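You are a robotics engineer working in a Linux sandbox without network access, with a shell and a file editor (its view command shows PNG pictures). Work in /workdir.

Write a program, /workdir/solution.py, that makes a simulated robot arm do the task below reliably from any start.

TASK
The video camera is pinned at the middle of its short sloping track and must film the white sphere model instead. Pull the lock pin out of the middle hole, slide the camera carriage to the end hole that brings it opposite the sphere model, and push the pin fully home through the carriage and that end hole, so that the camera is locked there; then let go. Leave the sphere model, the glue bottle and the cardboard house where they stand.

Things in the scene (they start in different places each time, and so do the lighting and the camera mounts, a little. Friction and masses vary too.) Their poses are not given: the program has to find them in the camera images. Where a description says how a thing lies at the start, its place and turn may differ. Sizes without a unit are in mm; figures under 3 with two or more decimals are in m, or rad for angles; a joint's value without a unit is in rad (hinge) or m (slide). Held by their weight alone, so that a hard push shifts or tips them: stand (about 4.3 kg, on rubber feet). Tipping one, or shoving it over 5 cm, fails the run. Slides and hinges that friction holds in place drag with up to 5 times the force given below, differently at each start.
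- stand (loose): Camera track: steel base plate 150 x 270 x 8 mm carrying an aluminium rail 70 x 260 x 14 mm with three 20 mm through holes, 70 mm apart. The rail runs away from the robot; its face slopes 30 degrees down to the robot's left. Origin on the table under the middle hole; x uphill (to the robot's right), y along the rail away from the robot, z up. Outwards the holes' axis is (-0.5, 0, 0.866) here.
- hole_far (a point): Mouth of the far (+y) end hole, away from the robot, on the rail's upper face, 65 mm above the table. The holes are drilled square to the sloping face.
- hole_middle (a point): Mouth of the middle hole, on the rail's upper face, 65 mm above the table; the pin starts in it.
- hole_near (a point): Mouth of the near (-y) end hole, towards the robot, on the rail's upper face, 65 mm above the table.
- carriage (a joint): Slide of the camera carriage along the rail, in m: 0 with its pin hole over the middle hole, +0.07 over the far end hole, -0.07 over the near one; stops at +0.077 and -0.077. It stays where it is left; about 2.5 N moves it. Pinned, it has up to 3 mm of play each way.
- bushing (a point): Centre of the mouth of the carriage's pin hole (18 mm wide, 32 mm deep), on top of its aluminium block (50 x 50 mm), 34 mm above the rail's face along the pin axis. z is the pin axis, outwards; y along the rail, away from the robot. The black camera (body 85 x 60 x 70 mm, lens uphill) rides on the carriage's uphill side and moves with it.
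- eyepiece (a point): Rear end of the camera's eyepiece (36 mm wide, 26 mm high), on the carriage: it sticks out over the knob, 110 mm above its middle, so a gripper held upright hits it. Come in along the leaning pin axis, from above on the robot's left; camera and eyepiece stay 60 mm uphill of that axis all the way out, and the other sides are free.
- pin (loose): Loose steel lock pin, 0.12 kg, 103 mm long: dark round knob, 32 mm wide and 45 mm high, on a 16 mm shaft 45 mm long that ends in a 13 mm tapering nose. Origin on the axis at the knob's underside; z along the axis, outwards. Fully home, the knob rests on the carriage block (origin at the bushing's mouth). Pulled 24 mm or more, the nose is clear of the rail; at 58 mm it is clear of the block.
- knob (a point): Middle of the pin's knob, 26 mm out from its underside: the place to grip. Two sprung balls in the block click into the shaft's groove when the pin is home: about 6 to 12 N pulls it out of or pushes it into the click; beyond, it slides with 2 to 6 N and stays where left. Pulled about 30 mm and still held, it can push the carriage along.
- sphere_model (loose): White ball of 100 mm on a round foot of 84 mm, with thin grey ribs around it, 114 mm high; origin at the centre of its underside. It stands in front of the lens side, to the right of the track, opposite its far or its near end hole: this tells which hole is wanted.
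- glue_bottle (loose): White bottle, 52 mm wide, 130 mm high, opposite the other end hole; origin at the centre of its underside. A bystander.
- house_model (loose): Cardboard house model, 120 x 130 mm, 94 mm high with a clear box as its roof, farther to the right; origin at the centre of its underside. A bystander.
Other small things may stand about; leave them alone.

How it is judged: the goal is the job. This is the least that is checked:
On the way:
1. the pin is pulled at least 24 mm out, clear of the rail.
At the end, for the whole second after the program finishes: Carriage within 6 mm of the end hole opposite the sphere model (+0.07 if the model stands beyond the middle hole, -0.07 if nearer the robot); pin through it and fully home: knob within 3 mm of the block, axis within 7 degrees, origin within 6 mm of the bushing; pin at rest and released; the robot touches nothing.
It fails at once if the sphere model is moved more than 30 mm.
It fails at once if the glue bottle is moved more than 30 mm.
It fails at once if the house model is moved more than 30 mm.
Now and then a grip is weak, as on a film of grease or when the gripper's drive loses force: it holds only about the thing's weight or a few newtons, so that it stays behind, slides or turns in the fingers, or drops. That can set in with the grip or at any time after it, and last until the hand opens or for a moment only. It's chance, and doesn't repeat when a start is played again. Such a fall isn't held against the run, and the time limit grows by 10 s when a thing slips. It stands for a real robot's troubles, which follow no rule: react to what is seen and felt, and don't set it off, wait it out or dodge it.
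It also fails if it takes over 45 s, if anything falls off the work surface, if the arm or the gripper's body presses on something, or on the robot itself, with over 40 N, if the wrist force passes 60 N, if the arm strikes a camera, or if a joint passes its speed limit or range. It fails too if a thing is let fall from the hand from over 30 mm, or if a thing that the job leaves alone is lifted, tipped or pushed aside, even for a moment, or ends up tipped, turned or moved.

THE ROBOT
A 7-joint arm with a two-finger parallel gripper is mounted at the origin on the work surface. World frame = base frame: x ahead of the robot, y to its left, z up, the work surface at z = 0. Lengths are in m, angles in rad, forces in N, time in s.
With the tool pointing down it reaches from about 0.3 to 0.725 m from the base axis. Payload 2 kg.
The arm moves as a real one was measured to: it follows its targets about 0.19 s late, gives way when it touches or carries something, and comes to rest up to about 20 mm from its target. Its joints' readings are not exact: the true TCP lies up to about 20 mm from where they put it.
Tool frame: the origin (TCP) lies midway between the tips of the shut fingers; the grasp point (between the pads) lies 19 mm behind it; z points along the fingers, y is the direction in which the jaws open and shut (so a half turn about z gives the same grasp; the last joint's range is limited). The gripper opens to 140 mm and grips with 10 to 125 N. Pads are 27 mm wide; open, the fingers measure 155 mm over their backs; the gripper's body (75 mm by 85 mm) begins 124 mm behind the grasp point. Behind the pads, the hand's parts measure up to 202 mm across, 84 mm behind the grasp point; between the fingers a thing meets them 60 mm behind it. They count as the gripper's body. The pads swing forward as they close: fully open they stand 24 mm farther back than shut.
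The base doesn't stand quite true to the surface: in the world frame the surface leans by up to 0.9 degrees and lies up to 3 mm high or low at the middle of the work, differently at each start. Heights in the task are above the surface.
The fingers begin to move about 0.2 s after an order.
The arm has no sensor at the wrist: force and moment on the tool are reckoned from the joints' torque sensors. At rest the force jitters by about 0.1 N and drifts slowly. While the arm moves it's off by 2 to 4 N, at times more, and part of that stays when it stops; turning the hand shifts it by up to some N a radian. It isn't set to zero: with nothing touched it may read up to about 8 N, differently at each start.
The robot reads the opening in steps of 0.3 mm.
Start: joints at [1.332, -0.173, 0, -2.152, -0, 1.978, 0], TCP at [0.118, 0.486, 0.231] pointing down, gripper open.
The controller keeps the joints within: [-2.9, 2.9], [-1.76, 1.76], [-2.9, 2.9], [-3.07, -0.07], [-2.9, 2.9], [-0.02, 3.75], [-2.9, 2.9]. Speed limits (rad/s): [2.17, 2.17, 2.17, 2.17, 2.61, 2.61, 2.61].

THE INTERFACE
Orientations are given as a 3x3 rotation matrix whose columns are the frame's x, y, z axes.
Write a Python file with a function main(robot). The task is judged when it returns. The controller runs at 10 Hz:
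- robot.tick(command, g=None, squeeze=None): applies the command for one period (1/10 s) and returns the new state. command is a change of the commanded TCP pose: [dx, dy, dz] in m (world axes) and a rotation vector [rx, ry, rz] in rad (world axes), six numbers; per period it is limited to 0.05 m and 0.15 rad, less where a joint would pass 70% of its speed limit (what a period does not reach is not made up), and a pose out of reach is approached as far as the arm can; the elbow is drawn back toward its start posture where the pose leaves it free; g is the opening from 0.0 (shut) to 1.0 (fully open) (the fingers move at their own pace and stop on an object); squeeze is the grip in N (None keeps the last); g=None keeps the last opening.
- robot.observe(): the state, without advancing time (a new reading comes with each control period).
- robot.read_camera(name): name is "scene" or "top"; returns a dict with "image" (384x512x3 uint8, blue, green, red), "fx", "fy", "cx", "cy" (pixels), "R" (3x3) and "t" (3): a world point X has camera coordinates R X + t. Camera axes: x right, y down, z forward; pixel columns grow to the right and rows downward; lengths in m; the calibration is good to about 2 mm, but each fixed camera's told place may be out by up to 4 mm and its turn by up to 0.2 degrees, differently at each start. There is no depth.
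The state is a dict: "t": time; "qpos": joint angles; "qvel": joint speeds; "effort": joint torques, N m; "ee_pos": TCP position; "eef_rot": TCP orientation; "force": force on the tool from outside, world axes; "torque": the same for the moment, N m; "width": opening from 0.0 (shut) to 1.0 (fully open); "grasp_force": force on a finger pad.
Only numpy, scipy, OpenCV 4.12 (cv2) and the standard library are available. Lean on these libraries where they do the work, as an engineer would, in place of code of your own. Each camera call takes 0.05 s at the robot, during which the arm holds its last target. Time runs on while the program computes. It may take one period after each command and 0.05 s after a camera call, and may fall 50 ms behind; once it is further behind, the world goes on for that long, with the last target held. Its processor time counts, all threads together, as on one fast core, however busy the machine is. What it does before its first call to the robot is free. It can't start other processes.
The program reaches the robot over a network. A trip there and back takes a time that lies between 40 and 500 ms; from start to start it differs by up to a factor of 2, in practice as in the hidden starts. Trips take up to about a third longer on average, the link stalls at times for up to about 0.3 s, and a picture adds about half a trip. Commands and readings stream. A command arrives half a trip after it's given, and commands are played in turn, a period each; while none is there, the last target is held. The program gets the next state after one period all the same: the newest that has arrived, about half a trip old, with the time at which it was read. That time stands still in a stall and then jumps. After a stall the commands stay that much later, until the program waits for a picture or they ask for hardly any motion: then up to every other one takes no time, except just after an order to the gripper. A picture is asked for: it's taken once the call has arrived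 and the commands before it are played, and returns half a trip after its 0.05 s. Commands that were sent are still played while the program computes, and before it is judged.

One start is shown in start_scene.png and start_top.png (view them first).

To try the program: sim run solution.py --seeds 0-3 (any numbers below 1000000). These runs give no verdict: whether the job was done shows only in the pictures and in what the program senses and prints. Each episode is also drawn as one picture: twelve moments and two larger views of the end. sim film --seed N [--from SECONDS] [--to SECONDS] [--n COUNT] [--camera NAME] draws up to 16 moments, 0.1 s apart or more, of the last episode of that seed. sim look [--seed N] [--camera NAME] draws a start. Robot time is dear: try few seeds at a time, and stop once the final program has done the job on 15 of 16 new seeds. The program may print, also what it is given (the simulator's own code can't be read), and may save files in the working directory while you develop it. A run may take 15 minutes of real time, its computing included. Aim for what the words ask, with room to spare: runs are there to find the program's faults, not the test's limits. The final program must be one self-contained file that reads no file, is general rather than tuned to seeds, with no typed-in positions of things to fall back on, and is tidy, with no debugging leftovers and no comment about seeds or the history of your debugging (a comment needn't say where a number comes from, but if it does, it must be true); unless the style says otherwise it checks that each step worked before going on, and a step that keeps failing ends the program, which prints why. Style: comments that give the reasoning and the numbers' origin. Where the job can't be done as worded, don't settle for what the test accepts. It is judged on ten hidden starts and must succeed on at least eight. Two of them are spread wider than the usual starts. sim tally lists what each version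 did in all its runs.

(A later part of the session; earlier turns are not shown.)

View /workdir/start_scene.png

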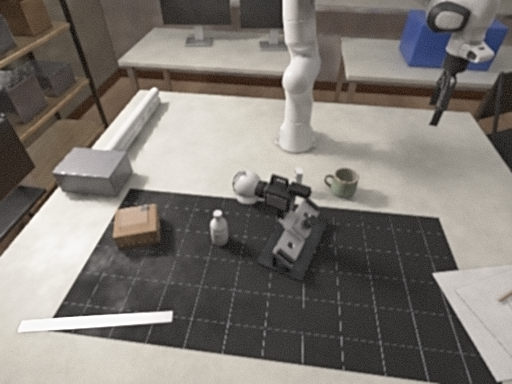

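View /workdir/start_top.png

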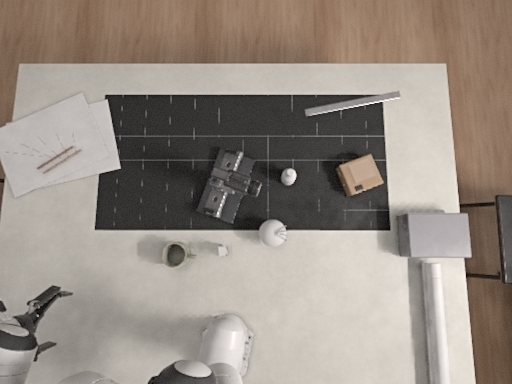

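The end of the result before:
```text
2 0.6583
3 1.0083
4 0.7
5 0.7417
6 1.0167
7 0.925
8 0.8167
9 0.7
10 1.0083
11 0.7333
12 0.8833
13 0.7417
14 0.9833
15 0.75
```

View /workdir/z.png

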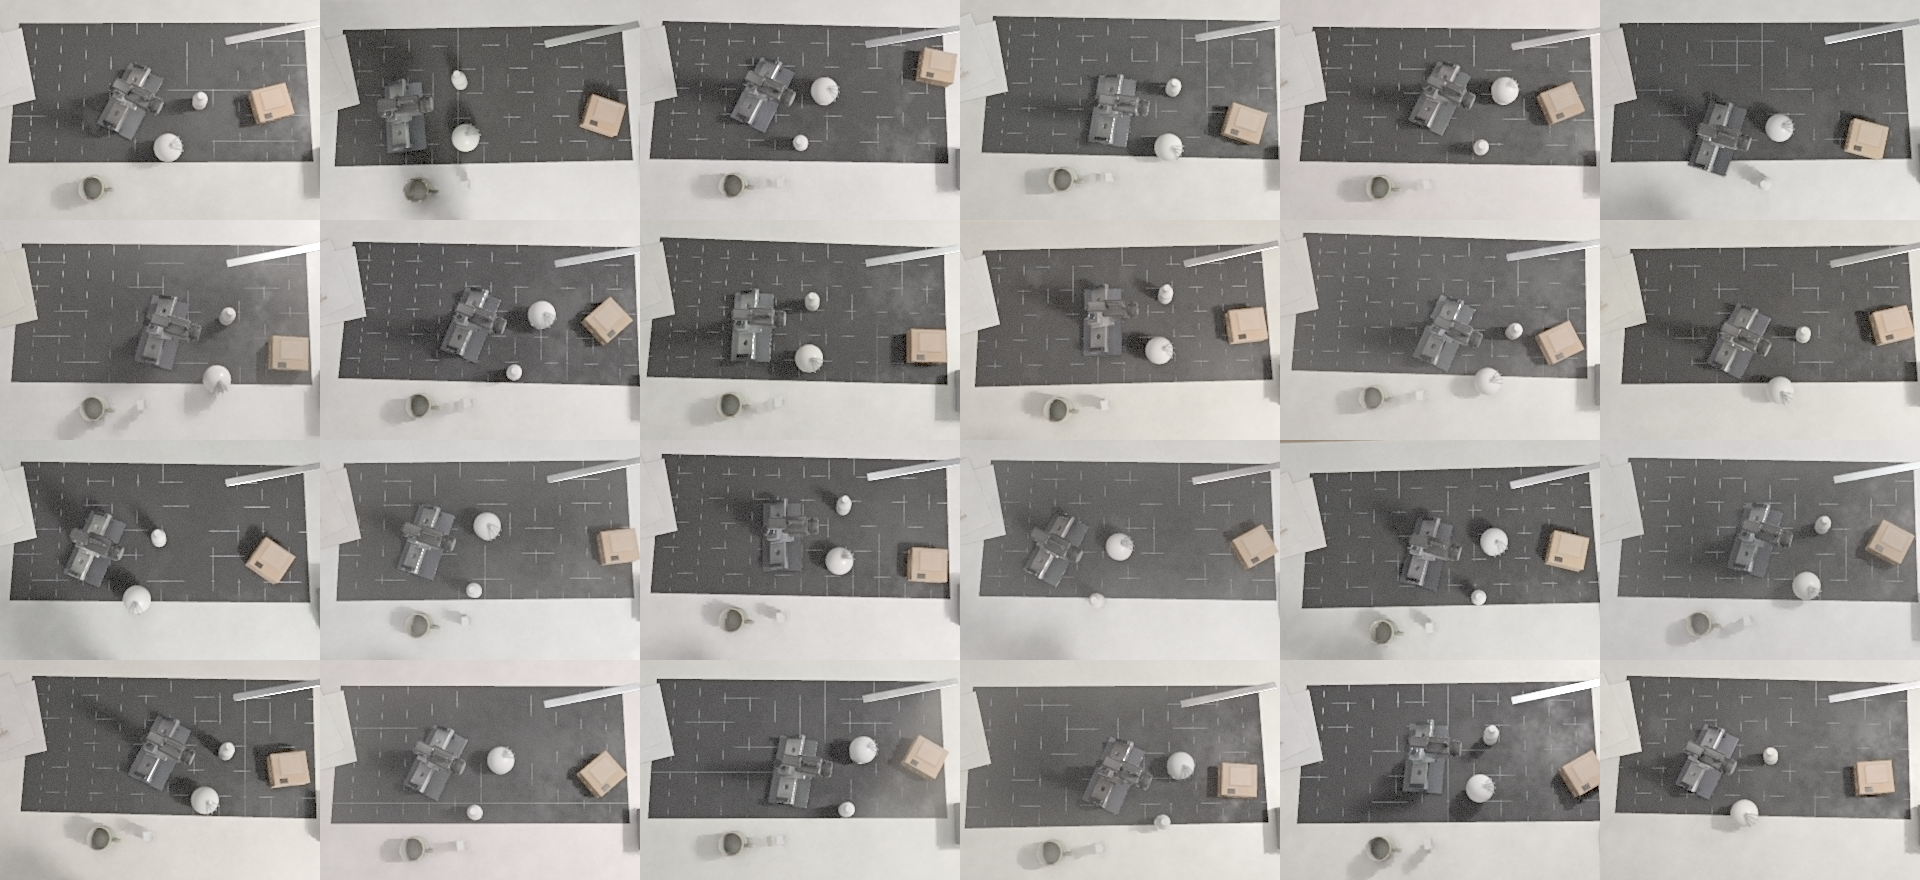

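```bash
cd /workdir; cat > u.py <<'E'
import pickle,numpy as np,cv2
def load(i):
    d=pickle.load(open(f'/workdir/data/s{i}.pkl','rb')); o={}
    for n in ('scene','top'):
        c=dict(d[n][0]); c['image']=np.mean([x['image'] for x in d[n][:2]],0).astype('float32'); o[n]=c
    return o
def proj(c,X):
    P=np.asarray(X)@c['R'].T+c['t']; return np.stack([c['fx']*P[...,0]/P[...,2]+c['cx'],c['fy']*P[...,1]/P[...,2]+c['cy']],-1)
def back(c,uv,z):
    d=c['R'].T@np.array([(uv[0]-c['cx'])/c['fx'],(uv[1]-c['cy'])/c['fy'],1]); o=-c['R'].T@c['t']; return o+d*(z-o[2])/d[2]
def crop(c,X,h=55,s=5,gain=True):
    u=np.round(proj(c,X)).astype(int); im=cv2.getRectSubPix(c['image'].astype('float32'),(2*h+1,2*h+1),(float(u[0]),float(u[1])))
    im=cv2.resize(im,None,fx=s,fy=s,interpolation=cv2.INTER_CUBIC)
    if gain: im=255*np.clip((im-15)/150,0,1)**.7
    return np.ascontiguousarray(im.clip(0,255).astype('uint8')),(lambda p:(p-(u-h)+.5)*s-.5)
E
python3 - <<'E'
from u import *
px={0:(130,100),1:(85,115),2:(122,95),3:(152,110),8:(112,105),9:(143,100),12:(95,105),14:(142,95)}
T=[];S=[]
for i,p in px.items():
    d=load(i); X=back(d['top'],(p[0]+80,p[1]+70),.05); X[2]=.1;print(X)
    T.append(crop(d['top'],X,48,5)[0]); S.append(cv2.resize(crop(d['scene'],X,60,5)[0],T[0].shape[:2]))
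cv2.imwrite('z.png',np.vstack([np.hstack(T[:4]),np.hstack(S[:4]),np.hstack(T[4:]),np.hstack(S[4:])]))
d=pickle.load(open('data/s0.pkl','rb')); print((d['top'][0]['image'].astype(float)-d['top'][1]['image'])[100:220,120:380].std())
E
```

View /workdir/z.png

```text
[0.61429569 0.06471298 0.1       ]
[0.56326109 0.24973825 0.1       ]
[0.6320216  0.09985012 0.1       ]
[0.55003156 0.01341931 0.1       ]
[0.58327736 0.1265727  0.1       ]
[0.62533229 0.02397885 0.1       ]
[0.58848016 0.1990928  0.1       ]
[0.60282995 0.02620565 0.1       ]
4.2485065344734005
```

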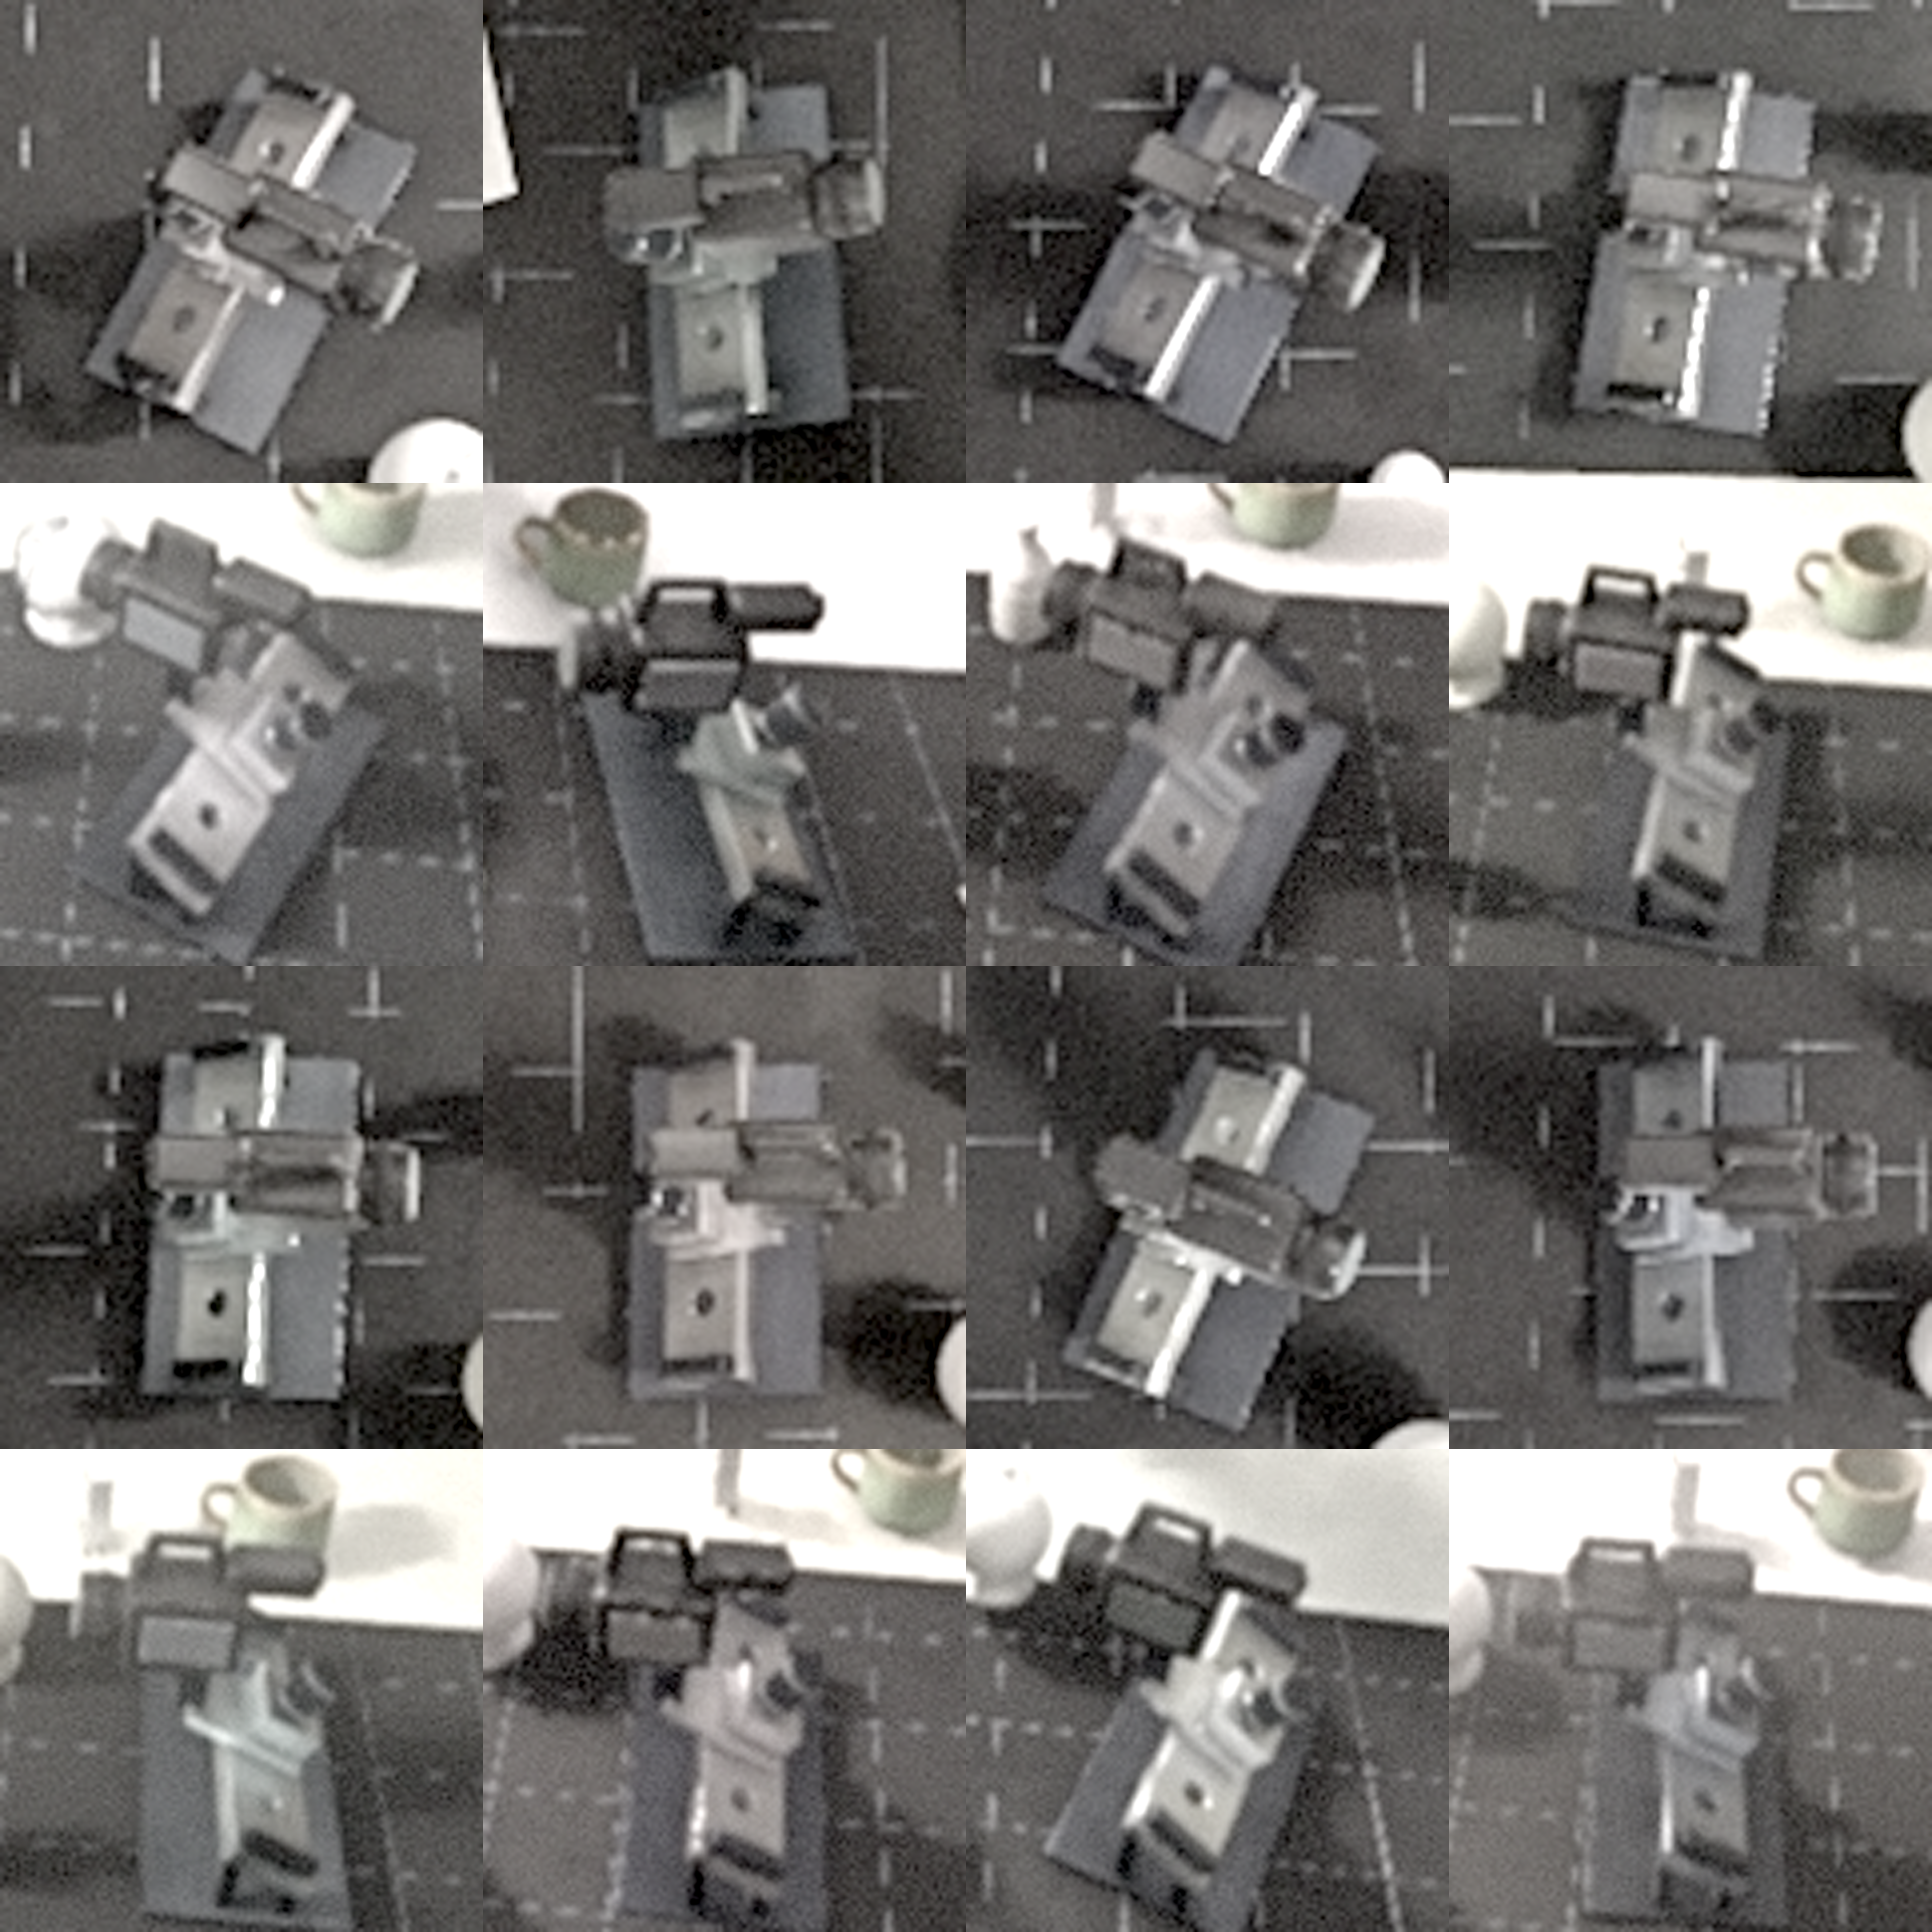

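```bash
cd /workdir; cat > m0.py <<'E'
from u import *
from scipy.optimize import minimize
from scipy.ndimage import map_coordinates
c30,s30=np.cos(np.pi/6),.5
RR=np.array([[c30,0,-s30],[0,1,0],[s30,0,c30]]); RO=np.array([0,0,.065])
def Rs(yaw):
    a=yaw-np.pi/2; return np.array([[np.cos(a),-np.sin(a),0],[np.sin(a),np.cos(a),0],[0,0,1]])
B={'plate':(0,-55,95,-135,135,2,10),'rail':(1,-35,35,-130,130,-14,0),'stopf':(1,-25,25,117,128,0,10),'stopn':(1,-25,25,-128,-117,0,10),
'saddle':(1,-42,70,-38,38,2,12),'block':(1,-25,25,-25,25,2,34),'knob':(1,-14,14,-14,14,34,79),'body':(0,38,123,-30,30,150,220),'eye':(0,-22,40,-18,18,214,240),'lens':(0,123,165,-22,22,163,207)}
def boxes(B):
    return [((RR,RO) if b[0] else (np.eye(3),np.zeros(3)))+(np.array(b[1::2])/1e3,np.array(b[2::2])/1e3) for b in B.values()]
def edges(bx,step=.008):
    P=[];D=[];I=[]
    for n,(R,o,lo,hi) in enumerate(bx):
        for a in range(3):
            b,c=(a+1)%3,(a+2)%3; k=max(1,int((hi[a]-lo[a])/step))
            for vb in (lo[b],hi[b]):
                for vc in (lo[c],hi[c]):
                    p=np.zeros((k,3)); p[:,a]=lo[a]+(np.arange(k)+.5)/k*(hi[a]-lo[a]); p[:,b]=vb;p[:,c]=vc
                    P.append(p@R.T+o);D.append(np.tile(R[:,a],(k,1)));I+= [n]*k
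    return np.vstack(P),np.vstack(D),np.array(I)
def visible(bx,P,eye):
    v=np.ones(len(P),bool)
    for R,o,lo,hi in bx:
        p=(P-o)@R; d=(eye-o)@R-p
        a=(lo+3e-4-p)/d;b=(hi-3e-4-p)/d
        t0=np.minimum(a,b).max(1);t1=np.maximum(a,b).min(1)
        v&=~((t0<t1)&(t1>0))
    return v
def grad(c,s):
    g=np.log(c['image'].mean(2)+20); g=cv2.GaussianBlur(g,(0,0),s)
    return cv2.Sobel(g,-1,1,0)/8,cv2.Sobel(g,-1,0,1)/8
def scorer(d,bx,p0,s,use=None):
    P,D,I=edges(bx); L=[]
    for c in d.values():
        R=Rs(p0[3]); v=visible(bx,P,(-c['R'].T@c['t']-p0[:3])@R)
        if use is not None: v&=np.isin(I,use)
        L.append((c,P[v],D[v],grad(c,s)))
    def f(p):
        R=Rs(p[3]);t=0
        for c,P,D,(gx,gy) in L:
            X=P@R.T+p[:3];u=proj(c,X);e=proj(c,X+.001*D@R.T)-u;e/=np.linalg.norm(e,axis=1)[:,None]
            a=map_coordinates(gx,u.T[::-1],order=1);b=map_coordinates(gy,u.T[::-1],order=1)
            n=a*e[:,1]-b*e[:,0];tt=a*e[:,0]+b*e[:,1]
            t+=np.mean((abs(n)-abs(tt))/(np.hypot(a,b)+.04))
        return -t
    return f
def overlay(c,bx,p,h=55,s=8):
    R=Rs(p[3]);im,T=crop(c,p[:3]+R@[.04,0,.1],h,s);P,D,I=edges(bx,.003);v=visible(bx,P,(-c['R'].T@c['t']-p[:3])@R)
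    for u in T(proj(c,P[v]@R.T+p[:3])): cv2.circle(im,tuple(np.round(u).astype(int)),1,(0,0,255),-1)
    return im
if __name__=='__main__':
    ini={0:(.614,.065,-27),1:(.563,.25,3),2:(.632,.1,-27),3:(.55,.013,-8),8:(.583,.127,0),9:(.625,.024,0),12:(.588,.199,-22),14:(.603,.026,0)}
    bx=boxes(B);out={}
    for i,(x,y,a) in ini.items():
        d=load(i);p=np.array([x,y+.01,0,np.radians(a)]);f=scorer(d,bx,p,1.2,[0,1,5])
        p=min((p+[dx,dy,0,da] for dx in np.arange(-.03,.031,.005) for dy in np.arange(-.03,.031,.005) for da in (-.06,0,.06)),key=f)
        f=scorer(d,bx,p,.7,[0,1,5]); r=minimize(f,p,method='Nelder-Mead',options=dict(initial_simplex=np.vstack([p,p+np.diag([.003,.003,.003,.02])])));out[i]=r.x;print(i,r.x,r.fun)
    pickle.dump(out,open('poses.pkl','wb'))
    cv2.imwrite('z.png',np.vstack([np.hstack([overlay(load(i)[n],bx,out[i],62,5) for i in (0,3,8)]) for n in ('top','scene')]))
E
python3 m0.py
```

View /workdir/z.png

```text
0 [ 0.62815065  0.08296222  0.0057078  -0.46713575] -0.6337889252151485
1 [ 0.56472078  0.28177421 -0.0161658   0.07215742] -0.7409625893233605
2 [ 0.65152331  0.12398613  0.002962   -0.41857312] -0.8055067029170306
3 [ 0.56136298  0.03691381  0.00266764 -0.12618826] -0.7829380119389239
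8 [ 0.58735173  0.15118335 -0.00333322 -0.00946507] -0.857769345815623
9 [ 0.63175197  0.04718391  0.00388678 -0.01626658] -0.655151490650159
12 [ 5.91906477e-01  2.25223046e-01 -3.89048887e-04 -3.70576828e-01] -0.8045681465698638
14 [0.60787648 0.04734678 0.00307428 0.03118311] -0.6812069623952075
```

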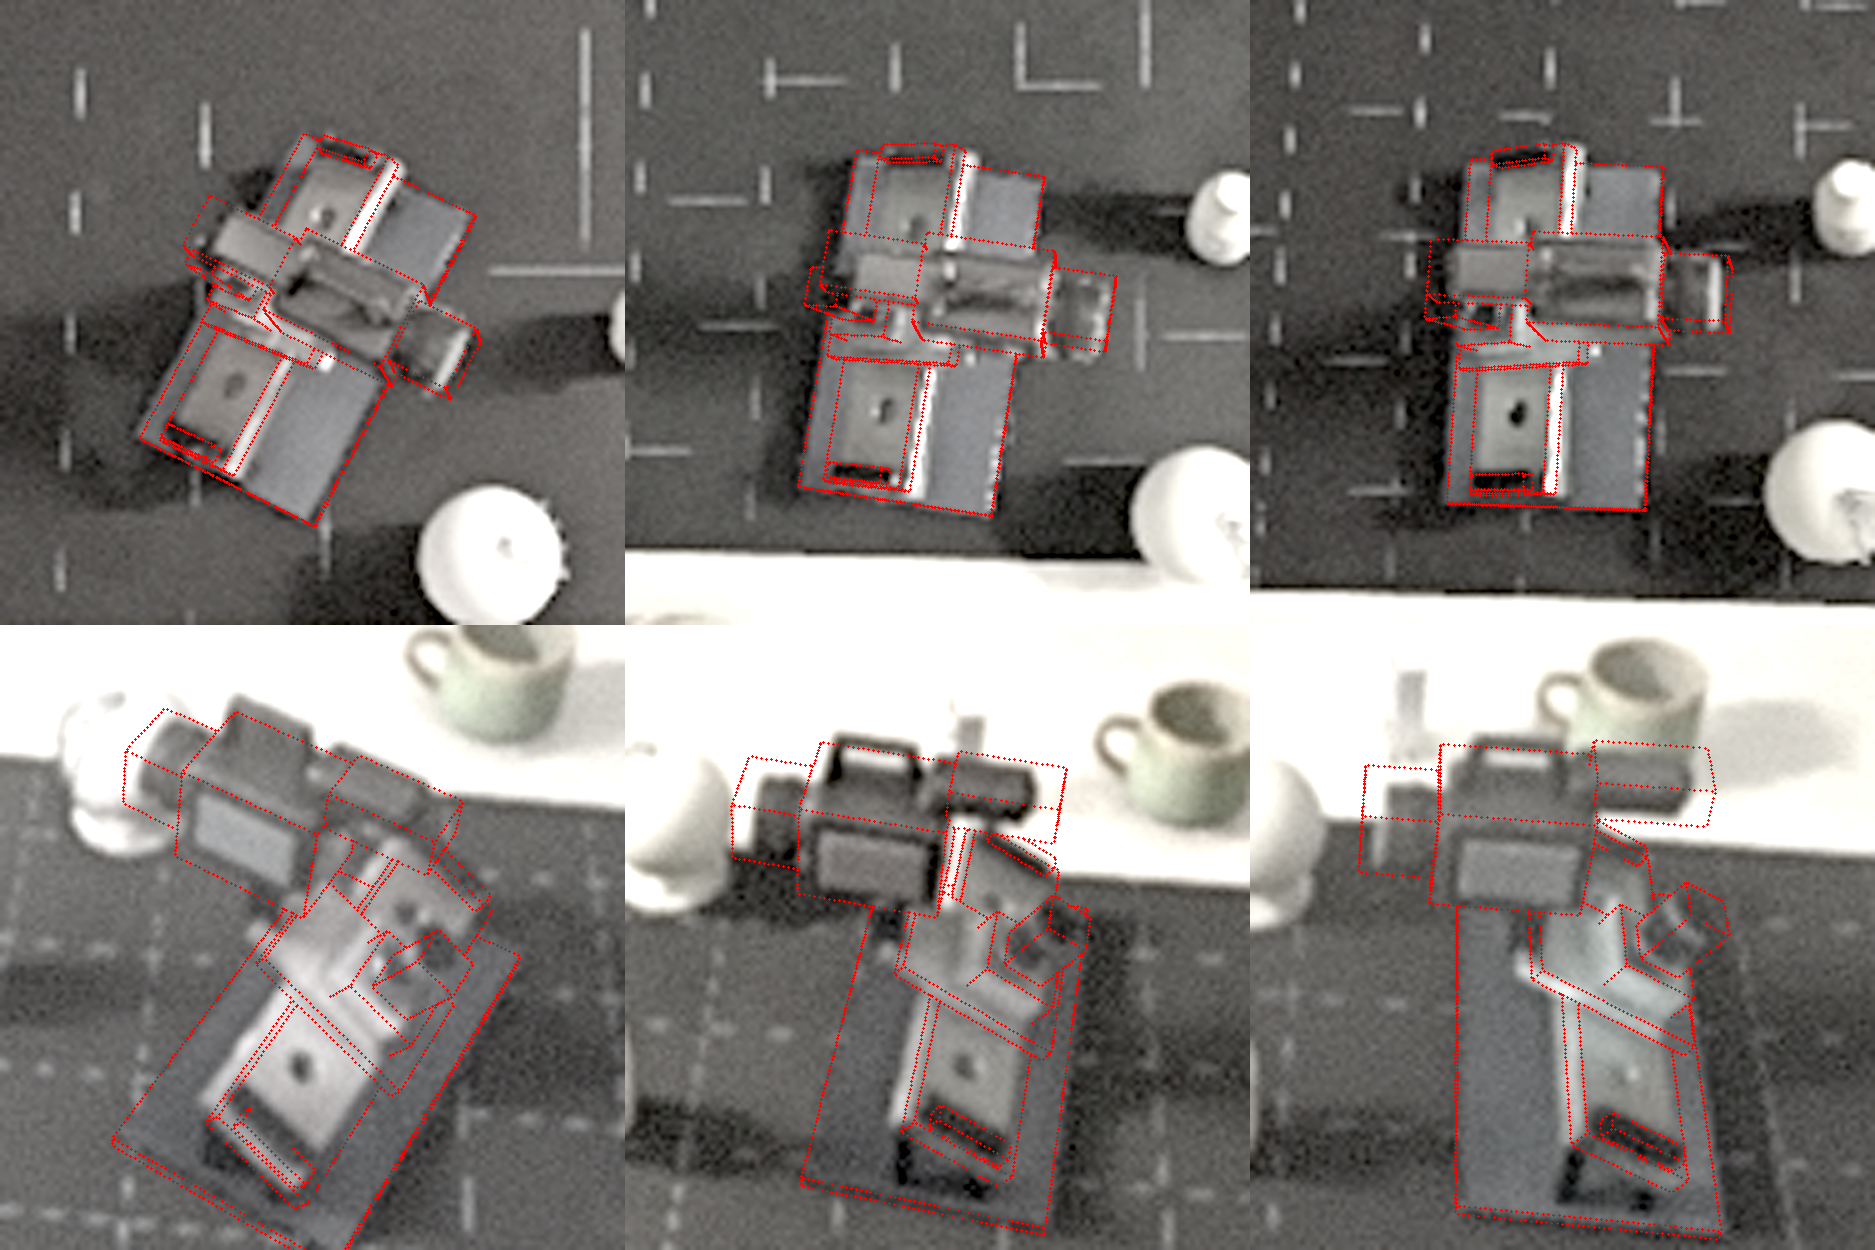

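```bash
cd /workdir; cat > m1.py <<'E'
from m0 import *
import m0
G=dict(px=-60,pz=10,sw=28,s0=115,s1=125,sh=10,a0=-42,a1=78,ay=38,az0=1,az1=11,bx=35,bz=140,e0=-15,ez=210,l1=155,lr=22,lz=175,h0=45,h1=103,hz=235,hy=6,p0=45,p1=110,pz0=150,pz1=195,py=36)
def mk(g):
    globals().update(g)
    return {'plate':(0,px,px+150,-135,135,pz-8,pz),'rail':(1,-35,35,-130,130,-14,0),'stopf':(1,-sw,sw,s0,s1,0,sh),'stopn':(1,-sw,sw,-s1,-s0,0,sh),
'saddle':(1,a0,a1,-ay,ay,az0,az1),'block':(1,-25,25,-25,25,2,34),'knob':(1,-13,13,-13,13,34,77),'body':(0,bx,bx+85,-30,30,bz,bz+70),'eye':(0,e0,bx+5,-18,18,ez,ez+26),'lens':(0,bx+85,l1,-lr,lr,lz-lr,lz+lr),
'handle':(0,h0,h1,-hy,hy,hz-7,hz),'panel':(0,p0,p1,29,py,pz0,pz1)}
import functools
def sc(L,p,bx,n=None):
    P,D,I=edges(bx,.004);R=Rs(p[3]);t=0
    for k,(c,(gx,gy)) in enumerate(L):
        v=visible(bx,P,(-c['R'].T@c['t']-p[:3])@R)&(I!=6)
        X=P[v]@R.T+p[:3]+[0,p[4]*(2*k-1),0];u=proj(c,X);e=proj(c,X+.001*D[v]@R.T)-u;e/=np.linalg.norm(e,axis=1)[:,None]
        a=map_coordinates(gx,u.T[::-1],order=1);b=map_coordinates(gy,u.T[::-1],order=1)
        nn=a*e[:,1]-b*e[:,0];tt=a*e[:,0]+b*e[:,1]
        t+=np.sum((abs(nn)-abs(tt))/(np.hypot(a,b)+.08)-.15)
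    return -t
if __name__=='__main__':
    poses={i:np.r_[p[:2]+Rs(p[3])[:2,0]*.005,0,p[3],0] for i,p in pickle.load(open('poses.pkl','rb')).items()}
    Ls={i:[(c,grad(c,.5)) for c in load(i).values()] for i in poses}
    for it in range(4):
        b_=boxes(mk(G))
        for i,p in poses.items():
            poses[i]=minimize(lambda p:sc(Ls[i],p,b_),p,method='Nelder-Mead',options=dict(maxfev=150,initial_simplex=np.vstack([p,p+np.diag([.003,.003,.003,.02,.002])]))).x
        for k in G:
            G[k]+=min((0,-1,1,-2,2,-4,4),key=lambda dl:sum(sc(Ls[i],poses[i],boxes(mk({**G,k:G[k]+dl}))) for i in poses))
        print(G)
    print(np.round(list(poses.values()),4));b_=boxes(mk(G));pickle.dump(poses,open('poses1.pkl','wb'))
    cv2.imwrite('z.png',np.vstack([np.hstack([overlay(load(i)[n],b_,poses[i]+[0,poses[i][4]*k,0,0,0],62,5) for i in (0,3,1)]) for n,k in (('top',1),('scene',-1))]))
E
time python3 m1.py
```

View /workdir/z.png

```text
{'px': -61, 'pz': 10, 'sw': 28, 's0': 113, 's1': 125, 'sh': 9, 'a0': -42, 'a1': 82, 'ay': 36, 'az0': 1, 'az1': 11, 'bx': 33, 'bz': 144, 'e0': -11, 'ez': 206, 'l1': 155, 'lr': 23, 'lz': 176, 'h0': 49, 'h1': 99, 'hz': 235, 'hy': 2, 'p0': 44, 'p1': 106, 'pz0': 149, 'pz1': 195, 'py': 36}
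{'px': -61, 'pz': 10, 'sw': 28, 's0': 113, 's1': 125, 'sh': 9, 'a0': -42, 'a1': 83, 'ay': 36, 'az0': 2, 'az1': 7, 'bx': 33, 'bz': 145, 'e0': -12, 'ez': 208, 'l1': 154, 'lr': 23, 'lz': 177, 'h0': 53, 'h1': 97, 'hz': 235, 'hy': 0, 'p0': 43, 'p1': 105, 'pz0': 150, 'pz1': 195, 'py': 32}
{'px': -61, 'pz': 10, 'sw': 28, 's0': 112, 's1': 125, 'sh': 10, 'a0': -42, 'a1': 87, 'ay': 36, 'az0': 3, 'az1': 5, 'bx': 33, 'bz': 146, 'e0': -12, 'ez': 208, 'l1': 154, 'lr': 22, 'lz': 176, 'h0': 57, 'h1': 97, 'hz': 235, 'hy': 0, 'p0': 44, 'p1': 105, 'pz0': 154, 'pz1': 199, 'py': 30}
{'px': -61, 'pz': 10, 'sw': 28, 's0': 112, 's1': 125, 'sh': 10, 'a0': -38, 'a1': 87, 'ay': 36, 'az0': 3, 'az1': 3, 'bx': 33, 'bz': 147, 'e0': -12, 'ez': 208, 'l1': 154, 'lr': 22, 'lz': 176, 'h0': 61, 'h1': 97, 'hz': 236, 'hy': 0, 'p0': 44, 'p1': 105, 'pz0': 158, 'pz1': 203, 'py': 30}
[[ 6.250e-01  7.920e-02  1.780e-02 -4.798e-01  7.000e-04]
 [ 5.655e-01  2.751e-01 -5.800e-03  8.470e-02  3.800e-03]
 [ 6.501e-01  1.164e-01  7.500e-03 -4.236e-01 -1.200e-03]
 [ 5.593e-01  3.060e-02  2.000e-03 -1.352e-01 -1.100e-03]
 [ 5.875e-01  1.477e-01 -3.000e-03 -9.700e-03 -4.000e-04]
 [ 6.298e-01  4.480e-02  7.900e-03 -2.000e-02 -4.000e-04]
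 [ 5.913e-01  2.223e-01 -4.000e-04 -3.706e-01  1.300e-03]
 [ 6.061e-01  4.410e-02  9.000e-04  5.120e-02  1.400e-03]]

real	1m17.176s
user	1m17.449s
sys	0m0.216s
```

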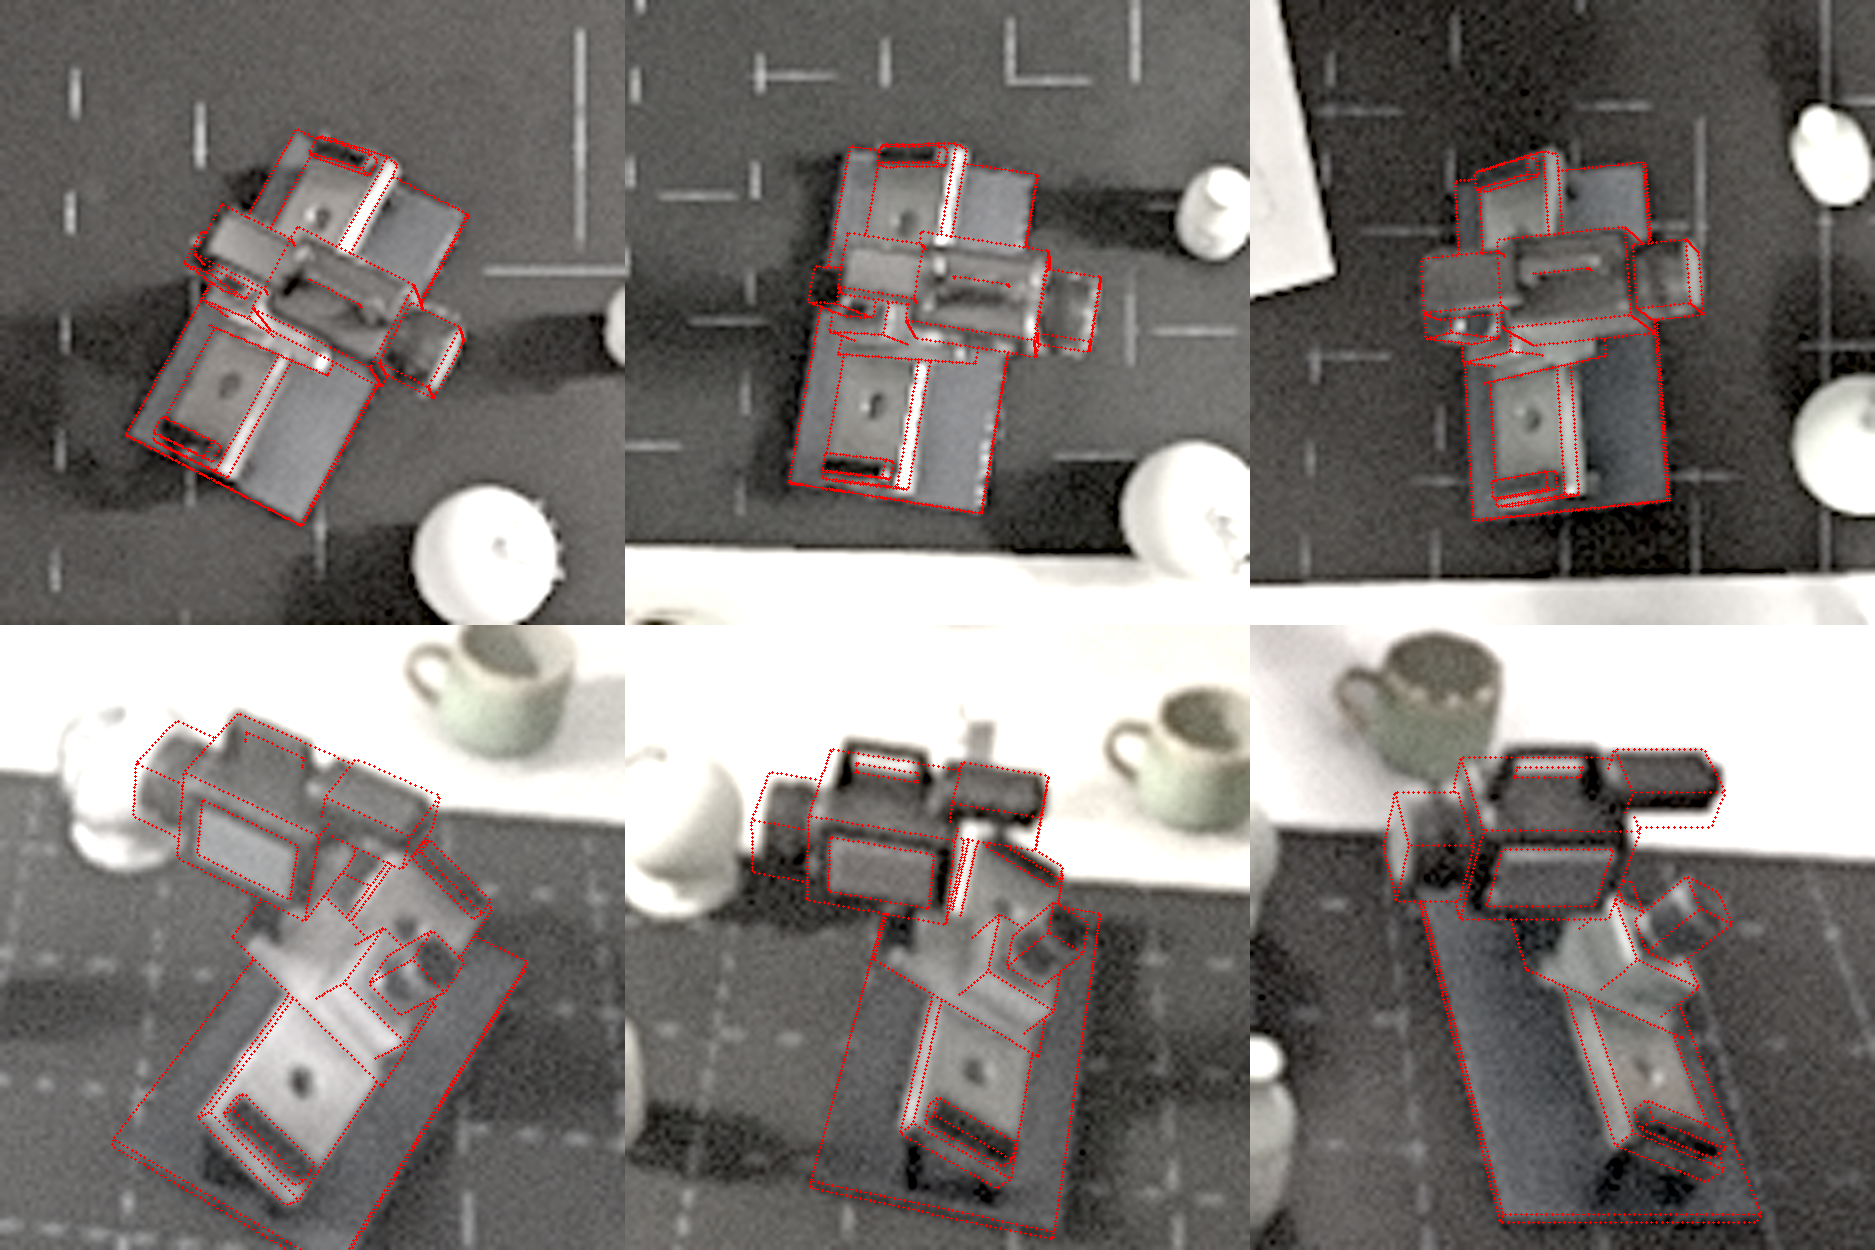

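```bash
cd /workdir; cat > k.py <<'E'
import numpy as np,pickle
from scipy.spatial.transform import Rotation as Ro
DH=[(0,.333,0),(0,0,-1),(0,.316,1),(.0825,0,1),(-.0825,.384,-1),(0,0,1),(.088,.107,1)]
def fk(q,L=0):
    T=np.eye(4);Z=[];O=[]
    for (a,d,al),t in zip(DH,q):
        ca,sa=np.cos(al*np.pi/2),np.sin(al*np.pi/2);c,s=np.cos(t),np.sin(t)
        T=T@np.array([[c,-s,0,a],[s*ca,c*ca,-sa,-d*sa],[s*sa,c*sa,ca,d*ca],[0,0,0,1]]);Z.append(T[:3,2]);O.append(T[:3,3])
    p=T[:3,3]+L*T[:3,2];Z=np.array(Z)
    return p,T[:3,:3],np.vstack([np.cross(Z,p-np.array(O)).T,Z.T])
s=pickle.load(open('/workdir/data/s0.pkl','rb'))['s']
p,R,_=fk(s['qpos']);off=R.T@(s['ee_pos']-p);RT=R.T@s['eef_rot'];L=off[2];q0=s['qpos']
def ik(p,R):
    q=q0.copy();p0=s['ee_pos'];R0=s['eef_rot'];rv=Ro.from_matrix(R@R0.T).as_rotvec()
    for i in range(120):
        a=min(1,i/40);pp,RR,J=fk(q,L);e=np.r_[p0+a*(p-p0)-pp,Ro.from_matrix(Ro.from_rotvec(a*rv).as_matrix()@R0@(RR@RT).T).as_rotvec()]
        Ji=J.T@np.linalg.inv(J@J.T+1e-4*np.eye(6));q=q+np.clip(Ji@e+(np.eye(7)-np.linalg.pinv(J)@J)@(q0-q)*.05,-.1,.1)
    return q,np.linalg.norm(e[:3])
if __name__=='__main__':
    from m0 import *
    print(off,RT.round(3))
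    for i,p in pickle.load(open('poses1.pkl','rb')).items():
        F=Rs(p[3])@RR
        for y in (-.07,0,.07):
            q,e=ik(p[:3]*[1,1,0]+RO+F@[0,y,.075],F*[-1,1,-1]);print(i,y,q.round(2),round(e,4))
E
python3 k.py
```

```text
[-1.14774000e-16 -7.34745724e-16  2.43866000e-01] [[ 1.  0. -0.]
 [-0.  1. -0.]
 [-0.  0.  1.]]
0 -0.07 [ 0.63  0.67 -0.29 -1.29 -0.16  1.55 -0.7 ] 0.0
0 0 [ 0.5   0.9  -0.26 -0.91 -0.16  1.42 -0.79] 0.0
0 0.07 [ 0.38  1.34 -0.4  -0.5  -0.03  1.03 -0.9 ] 0.2415
1 -0.07 [ 0.96  0.49 -0.21 -1.59 -0.31  1.72 -0.8 ] 0.0
1 0 [ 0.87  0.69 -0.21 -1.28 -0.29  1.64 -0.9 ] 0.0
1 0.07 [ 0.77  1.05 -0.23 -0.65 -0.25  1.41 -1.03] 0.0
2 -0.07 [ 0.62  0.8  -0.25 -1.08 -0.16  1.46 -0.72] 0.0
2 0 [ 0.46  1.28 -0.38 -0.4  -0.03  1.12 -0.87] 0.0468
2 0.07 [ 0.45  1.34 -0.51 -0.48 -0.03  1.01 -1.  ] 0.2594
3 -0.07 [ 0.83  0.19 -0.42 -2.04 -0.39  1.91 -0.84] 0.0
3 0 [ 0.72  0.37 -0.39 -1.8  -0.34  1.88 -0.95] 0.0
3 0.07 [ 0.6   0.57 -0.34 -1.51 -0.3   1.82 -1.04] 0.0
8 -0.07 [ 0.87  0.35 -0.31 -1.81 -0.34  1.83 -0.86] 0.0
8 0 [ 0.77  0.54 -0.29 -1.54 -0.31  1.78 -0.95] 0.0
8 0.07 [ 0.66  0.77 -0.26 -1.16 -0.29  1.66 -1.05] 0.0
9 -0.07 [ 0.76  0.33 -0.38 -1.87 -0.38  1.94 -0.99] 0.0
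9 0 [ 0.65  0.52 -0.34 -1.58 -0.34  1.87 -1.08] 0.0
9 0.07 [ 0.53  0.76 -0.29 -1.19 -0.3   1.75 -1.17] 0.0
12 -0.07 [ 0.77  0.78 -0.21 -1.1  -0.15  1.43 -0.6 ] 0.0
12 0 [ 0.64  1.16 -0.25 -0.42 -0.11  1.16 -0.73] 0.0025
12 0.07 [ 0.59  1.3  -0.43 -0.49 -0.03  1.01 -0.84] 0.2202
14 -0.07 [ 0.81  0.22 -0.41 -2.02 -0.44  1.99 -0.99] 0.0
14 0 [ 0.7   0.41 -0.36 -1.76 -0.38  1.95 -1.09] 0.0
14 0.07 [ 0.59  0.62 -0.31 -1.43 -0.34  1.86 -1.18] 0.0
```

```bash
cd /workdir; cat > k2.py <<'E'
from k import *
from m0 import *
for x,y,yaw in [(.45,0,0),(.45,0,-30),(.48,-.05,10),(.5,.15,-18),(.5,.3,8),(.58,.12,-15),(.65,.116,-24),(.66,.25,-30),(.7,.3,-35),(.68,0,5)]:
  F=Rs(np.radians(yaw))@RR
  for th in (20,30,40,50):
    o=''
    for yy in (-.07,.07):
        t=np.radians(th);z=np.array([0,np.sin(t),-np.cos(t)]);j=np.array([1.,0,0])
        q,e=ik(np.array([x,y,0])+RO+F@([0,yy,.1]+z*.019),F@np.c_[np.cross(j,z),j,z]);o+=f'  {q.round(2)} {e:.3f}'
    print(x,y,yaw,th,o)
E
python3 k2.py
```

```text
0.45 0 0 20   [ 0.66 -0.49 -0.11 -2.82 -0.86  2.18  1.03] 0.000  [ 0.79 -0.1  -0.42 -2.45 -0.92  2.29  0.93] 0.000
0.45 0 0 30   [ 0.61 -0.61 -0.05 -2.96 -1.04  2.28  1.17] 0.000  [ 0.75 -0.19 -0.4  -2.59 -1.22  2.4   1.16] 0.000
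0.45 0 0 40   [ 0.64 -0.71 -0.07 -3.09 -1.3   2.32  1.36] 0.000  [ 0.8  -0.25 -0.47 -2.7  -1.58  2.44  1.44] 0.000
0.45 0 0 50   [ 0.72 -0.8  -0.16 -3.21 -1.6   2.28  1.58] 0.000  [ 0.92 -0.3  -0.61 -2.79 -1.94  2.38  1.72] 0.000
0.45 0 -30 20   [ 0.9  -0.08 -0.33 -2.38 -0.61  1.92  1.33] 0.000  [ 0.91  0.17 -0.6  -2.14 -0.59  2.06  1.08] 0.000
0.45 0 -30 30   [ 0.9  -0.13 -0.25 -2.49 -0.78  1.96  1.49] 0.000  [ 0.89  0.08 -0.53 -2.28 -0.84  2.13  1.28] 0.000
0.45 0 -30 40   [ 0.92 -0.15 -0.19 -2.58 -0.95  1.96  1.66] 0.000  [ 0.88  0.03 -0.48 -2.4  -1.09  2.16  1.5 ] 0.000
0.45 0 -30 50   [ 0.97 -0.15 -0.16 -2.66 -1.11  1.94  1.83] 0.000  [ 0.89  0.   -0.44 -2.5  -1.33  2.15  1.73] 0.000
0.48 -0.05 10 20   [ 0.48 -0.63 -0.25 -2.94 -1.07  2.37  0.78] 0.000  [ 0.69 -0.15 -0.48 -2.52 -1.07  2.47  0.78] 0.000
0.48 -0.05 10 30   [ 0.45 -0.77 -0.34 -3.08 -1.39  2.47  0.93] 0.000  [ 0.68 -0.23 -0.54 -2.63 -1.44  2.6   1.05] 0.000
0.48 -0.05 10 40   [-0.31 -0.86  0.84 -3.35  0.09  3.31  0.06] 0.000  [ 0.91 -0.33 -0.82 -2.71 -1.92  2.59  1.38] 0.000
0.48 -0.05 10 50   [-0.37 -0.15  0.93 -3.34  0.66  4.13 -0.45] 0.000  [ 1.2  -0.64 -1.21 -2.82 -2.33  2.36  1.47] 0.000
0.5 0.15 -18 20   [ 1.14  0.16 -0.38 -2.1  -0.53  1.91  1.24] 0.000  [ 1.08  0.42 -0.57 -1.83 -0.42  2.01  0.97] 0.000
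0.5 0.15 -18 30   [ 1.15  0.1  -0.32 -2.22 -0.72  1.97  1.41] 0.000  [ 1.13  0.33 -0.57 -2.   -0.66  2.13  1.16] 0.000
0.5 0.15 -18 40   [ 1.16  0.07 -0.26 -2.33 -0.91  1.99  1.59] 0.000  [ 1.13  0.26 -0.52 -2.14 -0.94  2.19  1.39] 0.000
0.5 0.15 -18 50   [ 1.18  0.06 -0.22 -2.42 -1.1   1.98  1.77] 0.000  [ 1.11  0.22 -0.45 -2.24 -1.21  2.2   1.63] 0.000
0.5 0.3 8 20   [ 1.25  0.16 -0.27 -2.11 -0.64  2.03  1.1 ] 0.000  [ 1.23  0.47 -0.47 -1.74 -0.48  2.09  0.82] 0.000
0.5 0.3 8 30   [ 1.23  0.09 -0.21 -2.26 -0.86  2.12  1.29] 0.000  [ 1.27  0.37 -0.48 -1.93 -0.73  2.26  1.03] 0.000
0.5 0.3 8 40   [ 1.22  0.04 -0.16 -2.38 -1.1   2.16  1.5 ] 0.000  [ 1.25  0.3  -0.43 -2.08 -1.05  2.35  1.3 ] 0.000
0.5 0.3 8 50   [ 1.22  0.02 -0.12 -2.48 -1.34  2.16  1.72] 0.000  [ 1.18  0.26 -0.34 -2.19 -1.4   2.36  1.59] 0.000
0.58 0.12 -15 20   [ 1.1   0.25 -0.49 -2.02 -0.54  2.01  1.07] 0.000  [ 0.97  0.57 -0.61 -1.65 -0.35  2.06  0.78] 0.000
0.58 0.12 -15 30   [ 1.11  0.17 -0.44 -2.17 -0.77  2.1   1.27] 0.000  [ 1.08  0.48 -0.67 -1.86 -0.56  2.25  0.96] 0.000
0.58 0.12 -15 40   [ 1.09  0.12 -0.38 -2.29 -1.02  2.14  1.48] 0.000  [ 1.13  0.41 -0.68 -2.01 -0.87  2.37  1.23] 0.000
0.58 0.12 -15 50   [ 1.09  0.09 -0.33 -2.39 -1.26  2.14  1.7 ] 0.000  [ 1.06  0.35 -0.58 -2.12 -1.25  2.39  1.54] 0.000
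0.65 0.116 -24 20   [ 1.04  0.57 -0.58 -1.61 -0.31  1.89  0.96] 0.000  [ 0.74  0.89 -0.54 -1.09 -0.21  1.8   0.74] 0.000
0.65 0.116 -24 30   [ 1.15  0.49 -0.62 -1.8  -0.5   2.05  1.12] 0.000  [ 0.91  0.77 -0.64 -1.42 -0.34  2.08  0.86] 0.000
0.65 0.116 -24 40   [ 1.21  0.43 -0.62 -1.95 -0.74  2.14  1.32] 0.000  [ 1.06  0.72 -0.76 -1.65 -0.5   2.29  1.02] 0.000
0.65 0.116 -24 50   [ 1.21  0.38 -0.57 -2.07 -1.01  2.17  1.55] 0.000  [ 1.18  0.7  -0.85 -1.82 -0.74  2.45  1.26] 0.000
0.66 0.25 -30 20   [ 0.87  1.14 -0.47 -0.51 -0.12  1.34  1.01] 0.010  [ 0.72  1.28 -0.74 -0.37  0.03  1.36  0.83] 0.093
0.66 0.25 -30 30   [ 1.06  0.93 -0.52 -1.03 -0.26  1.63  1.1 ] 0.000  [ 0.67  1.4  -0.65 -0.41 -0.05  1.32  0.85] 0.088
0.66 0.25 -30 40   [ 1.21  0.85 -0.6  -1.29 -0.39  1.81  1.21] 0.000  [ 0.93  1.06 -0.59 -0.94 -0.34  1.82  1.02] 0.000
0.66 0.25 -30 50   [ 1.33  0.82 -0.65 -1.47 -0.54  1.93  1.34] 0.000  [ 1.1   0.97 -0.69 -1.25 -0.48  2.04  1.16] 0.000
0.7 0.3 -35 20   [ 0.66  1.37 -0.43 -0.45  0.03  1.03  0.97] 0.213  [ 0.59  1.32 -0.5  -0.54 -0.06  1.16  0.88] 0.343
0.7 0.3 -35 30   [ 0.86  1.39 -0.71 -0.48 -0.03  1.12  1.04] 0.275  [ 0.65  1.52 -0.76 -0.38  0.08  1.08  0.91] 0.256
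0.7 0.3 -35 40   [ 0.92  1.43 -0.76 -0.51 -0.06  1.2   1.09] 0.267  [ 0.59  1.56 -0.76 -0.42 -0.05  1.2   0.93] 0.290
0.7 0.3 -35 50   [ 1.07  1.32 -0.7  -0.52 -0.27  1.52  1.15] 0.020  [ 0.75  1.52 -0.84 -0.44 -0.1   1.42  0.97] 0.145
0.68 0 5 20   [ 0.85  0.1  -0.58 -2.26 -0.84  2.45  0.73] 0.000  [ 0.82  0.54 -0.66 -1.78 -0.38  2.47  0.36] 0.000
0.68 0 5 30   [ 0.78  0.02 -0.56 -2.39 -1.21  2.59  1.02] 0.000  [ 0.98  0.51 -0.85 -1.99 -0.51  2.77  0.5 ] 0.000
0.68 0 5 40   [ 0.76 -0.02 -0.57 -2.47 -1.67  2.67  1.4 ] 0.000  [ 1.12  0.58 -1.06 -2.12 -0.8   3.08  0.81] 0.000
0.68 0 5 50   [ 0.8  -0.04 -0.62 -2.53 -2.14  2.64  1.82] 0.000  [ 0.4   0.33 -0.29 -2.06 -2.    2.8   1.71] 0.000
```

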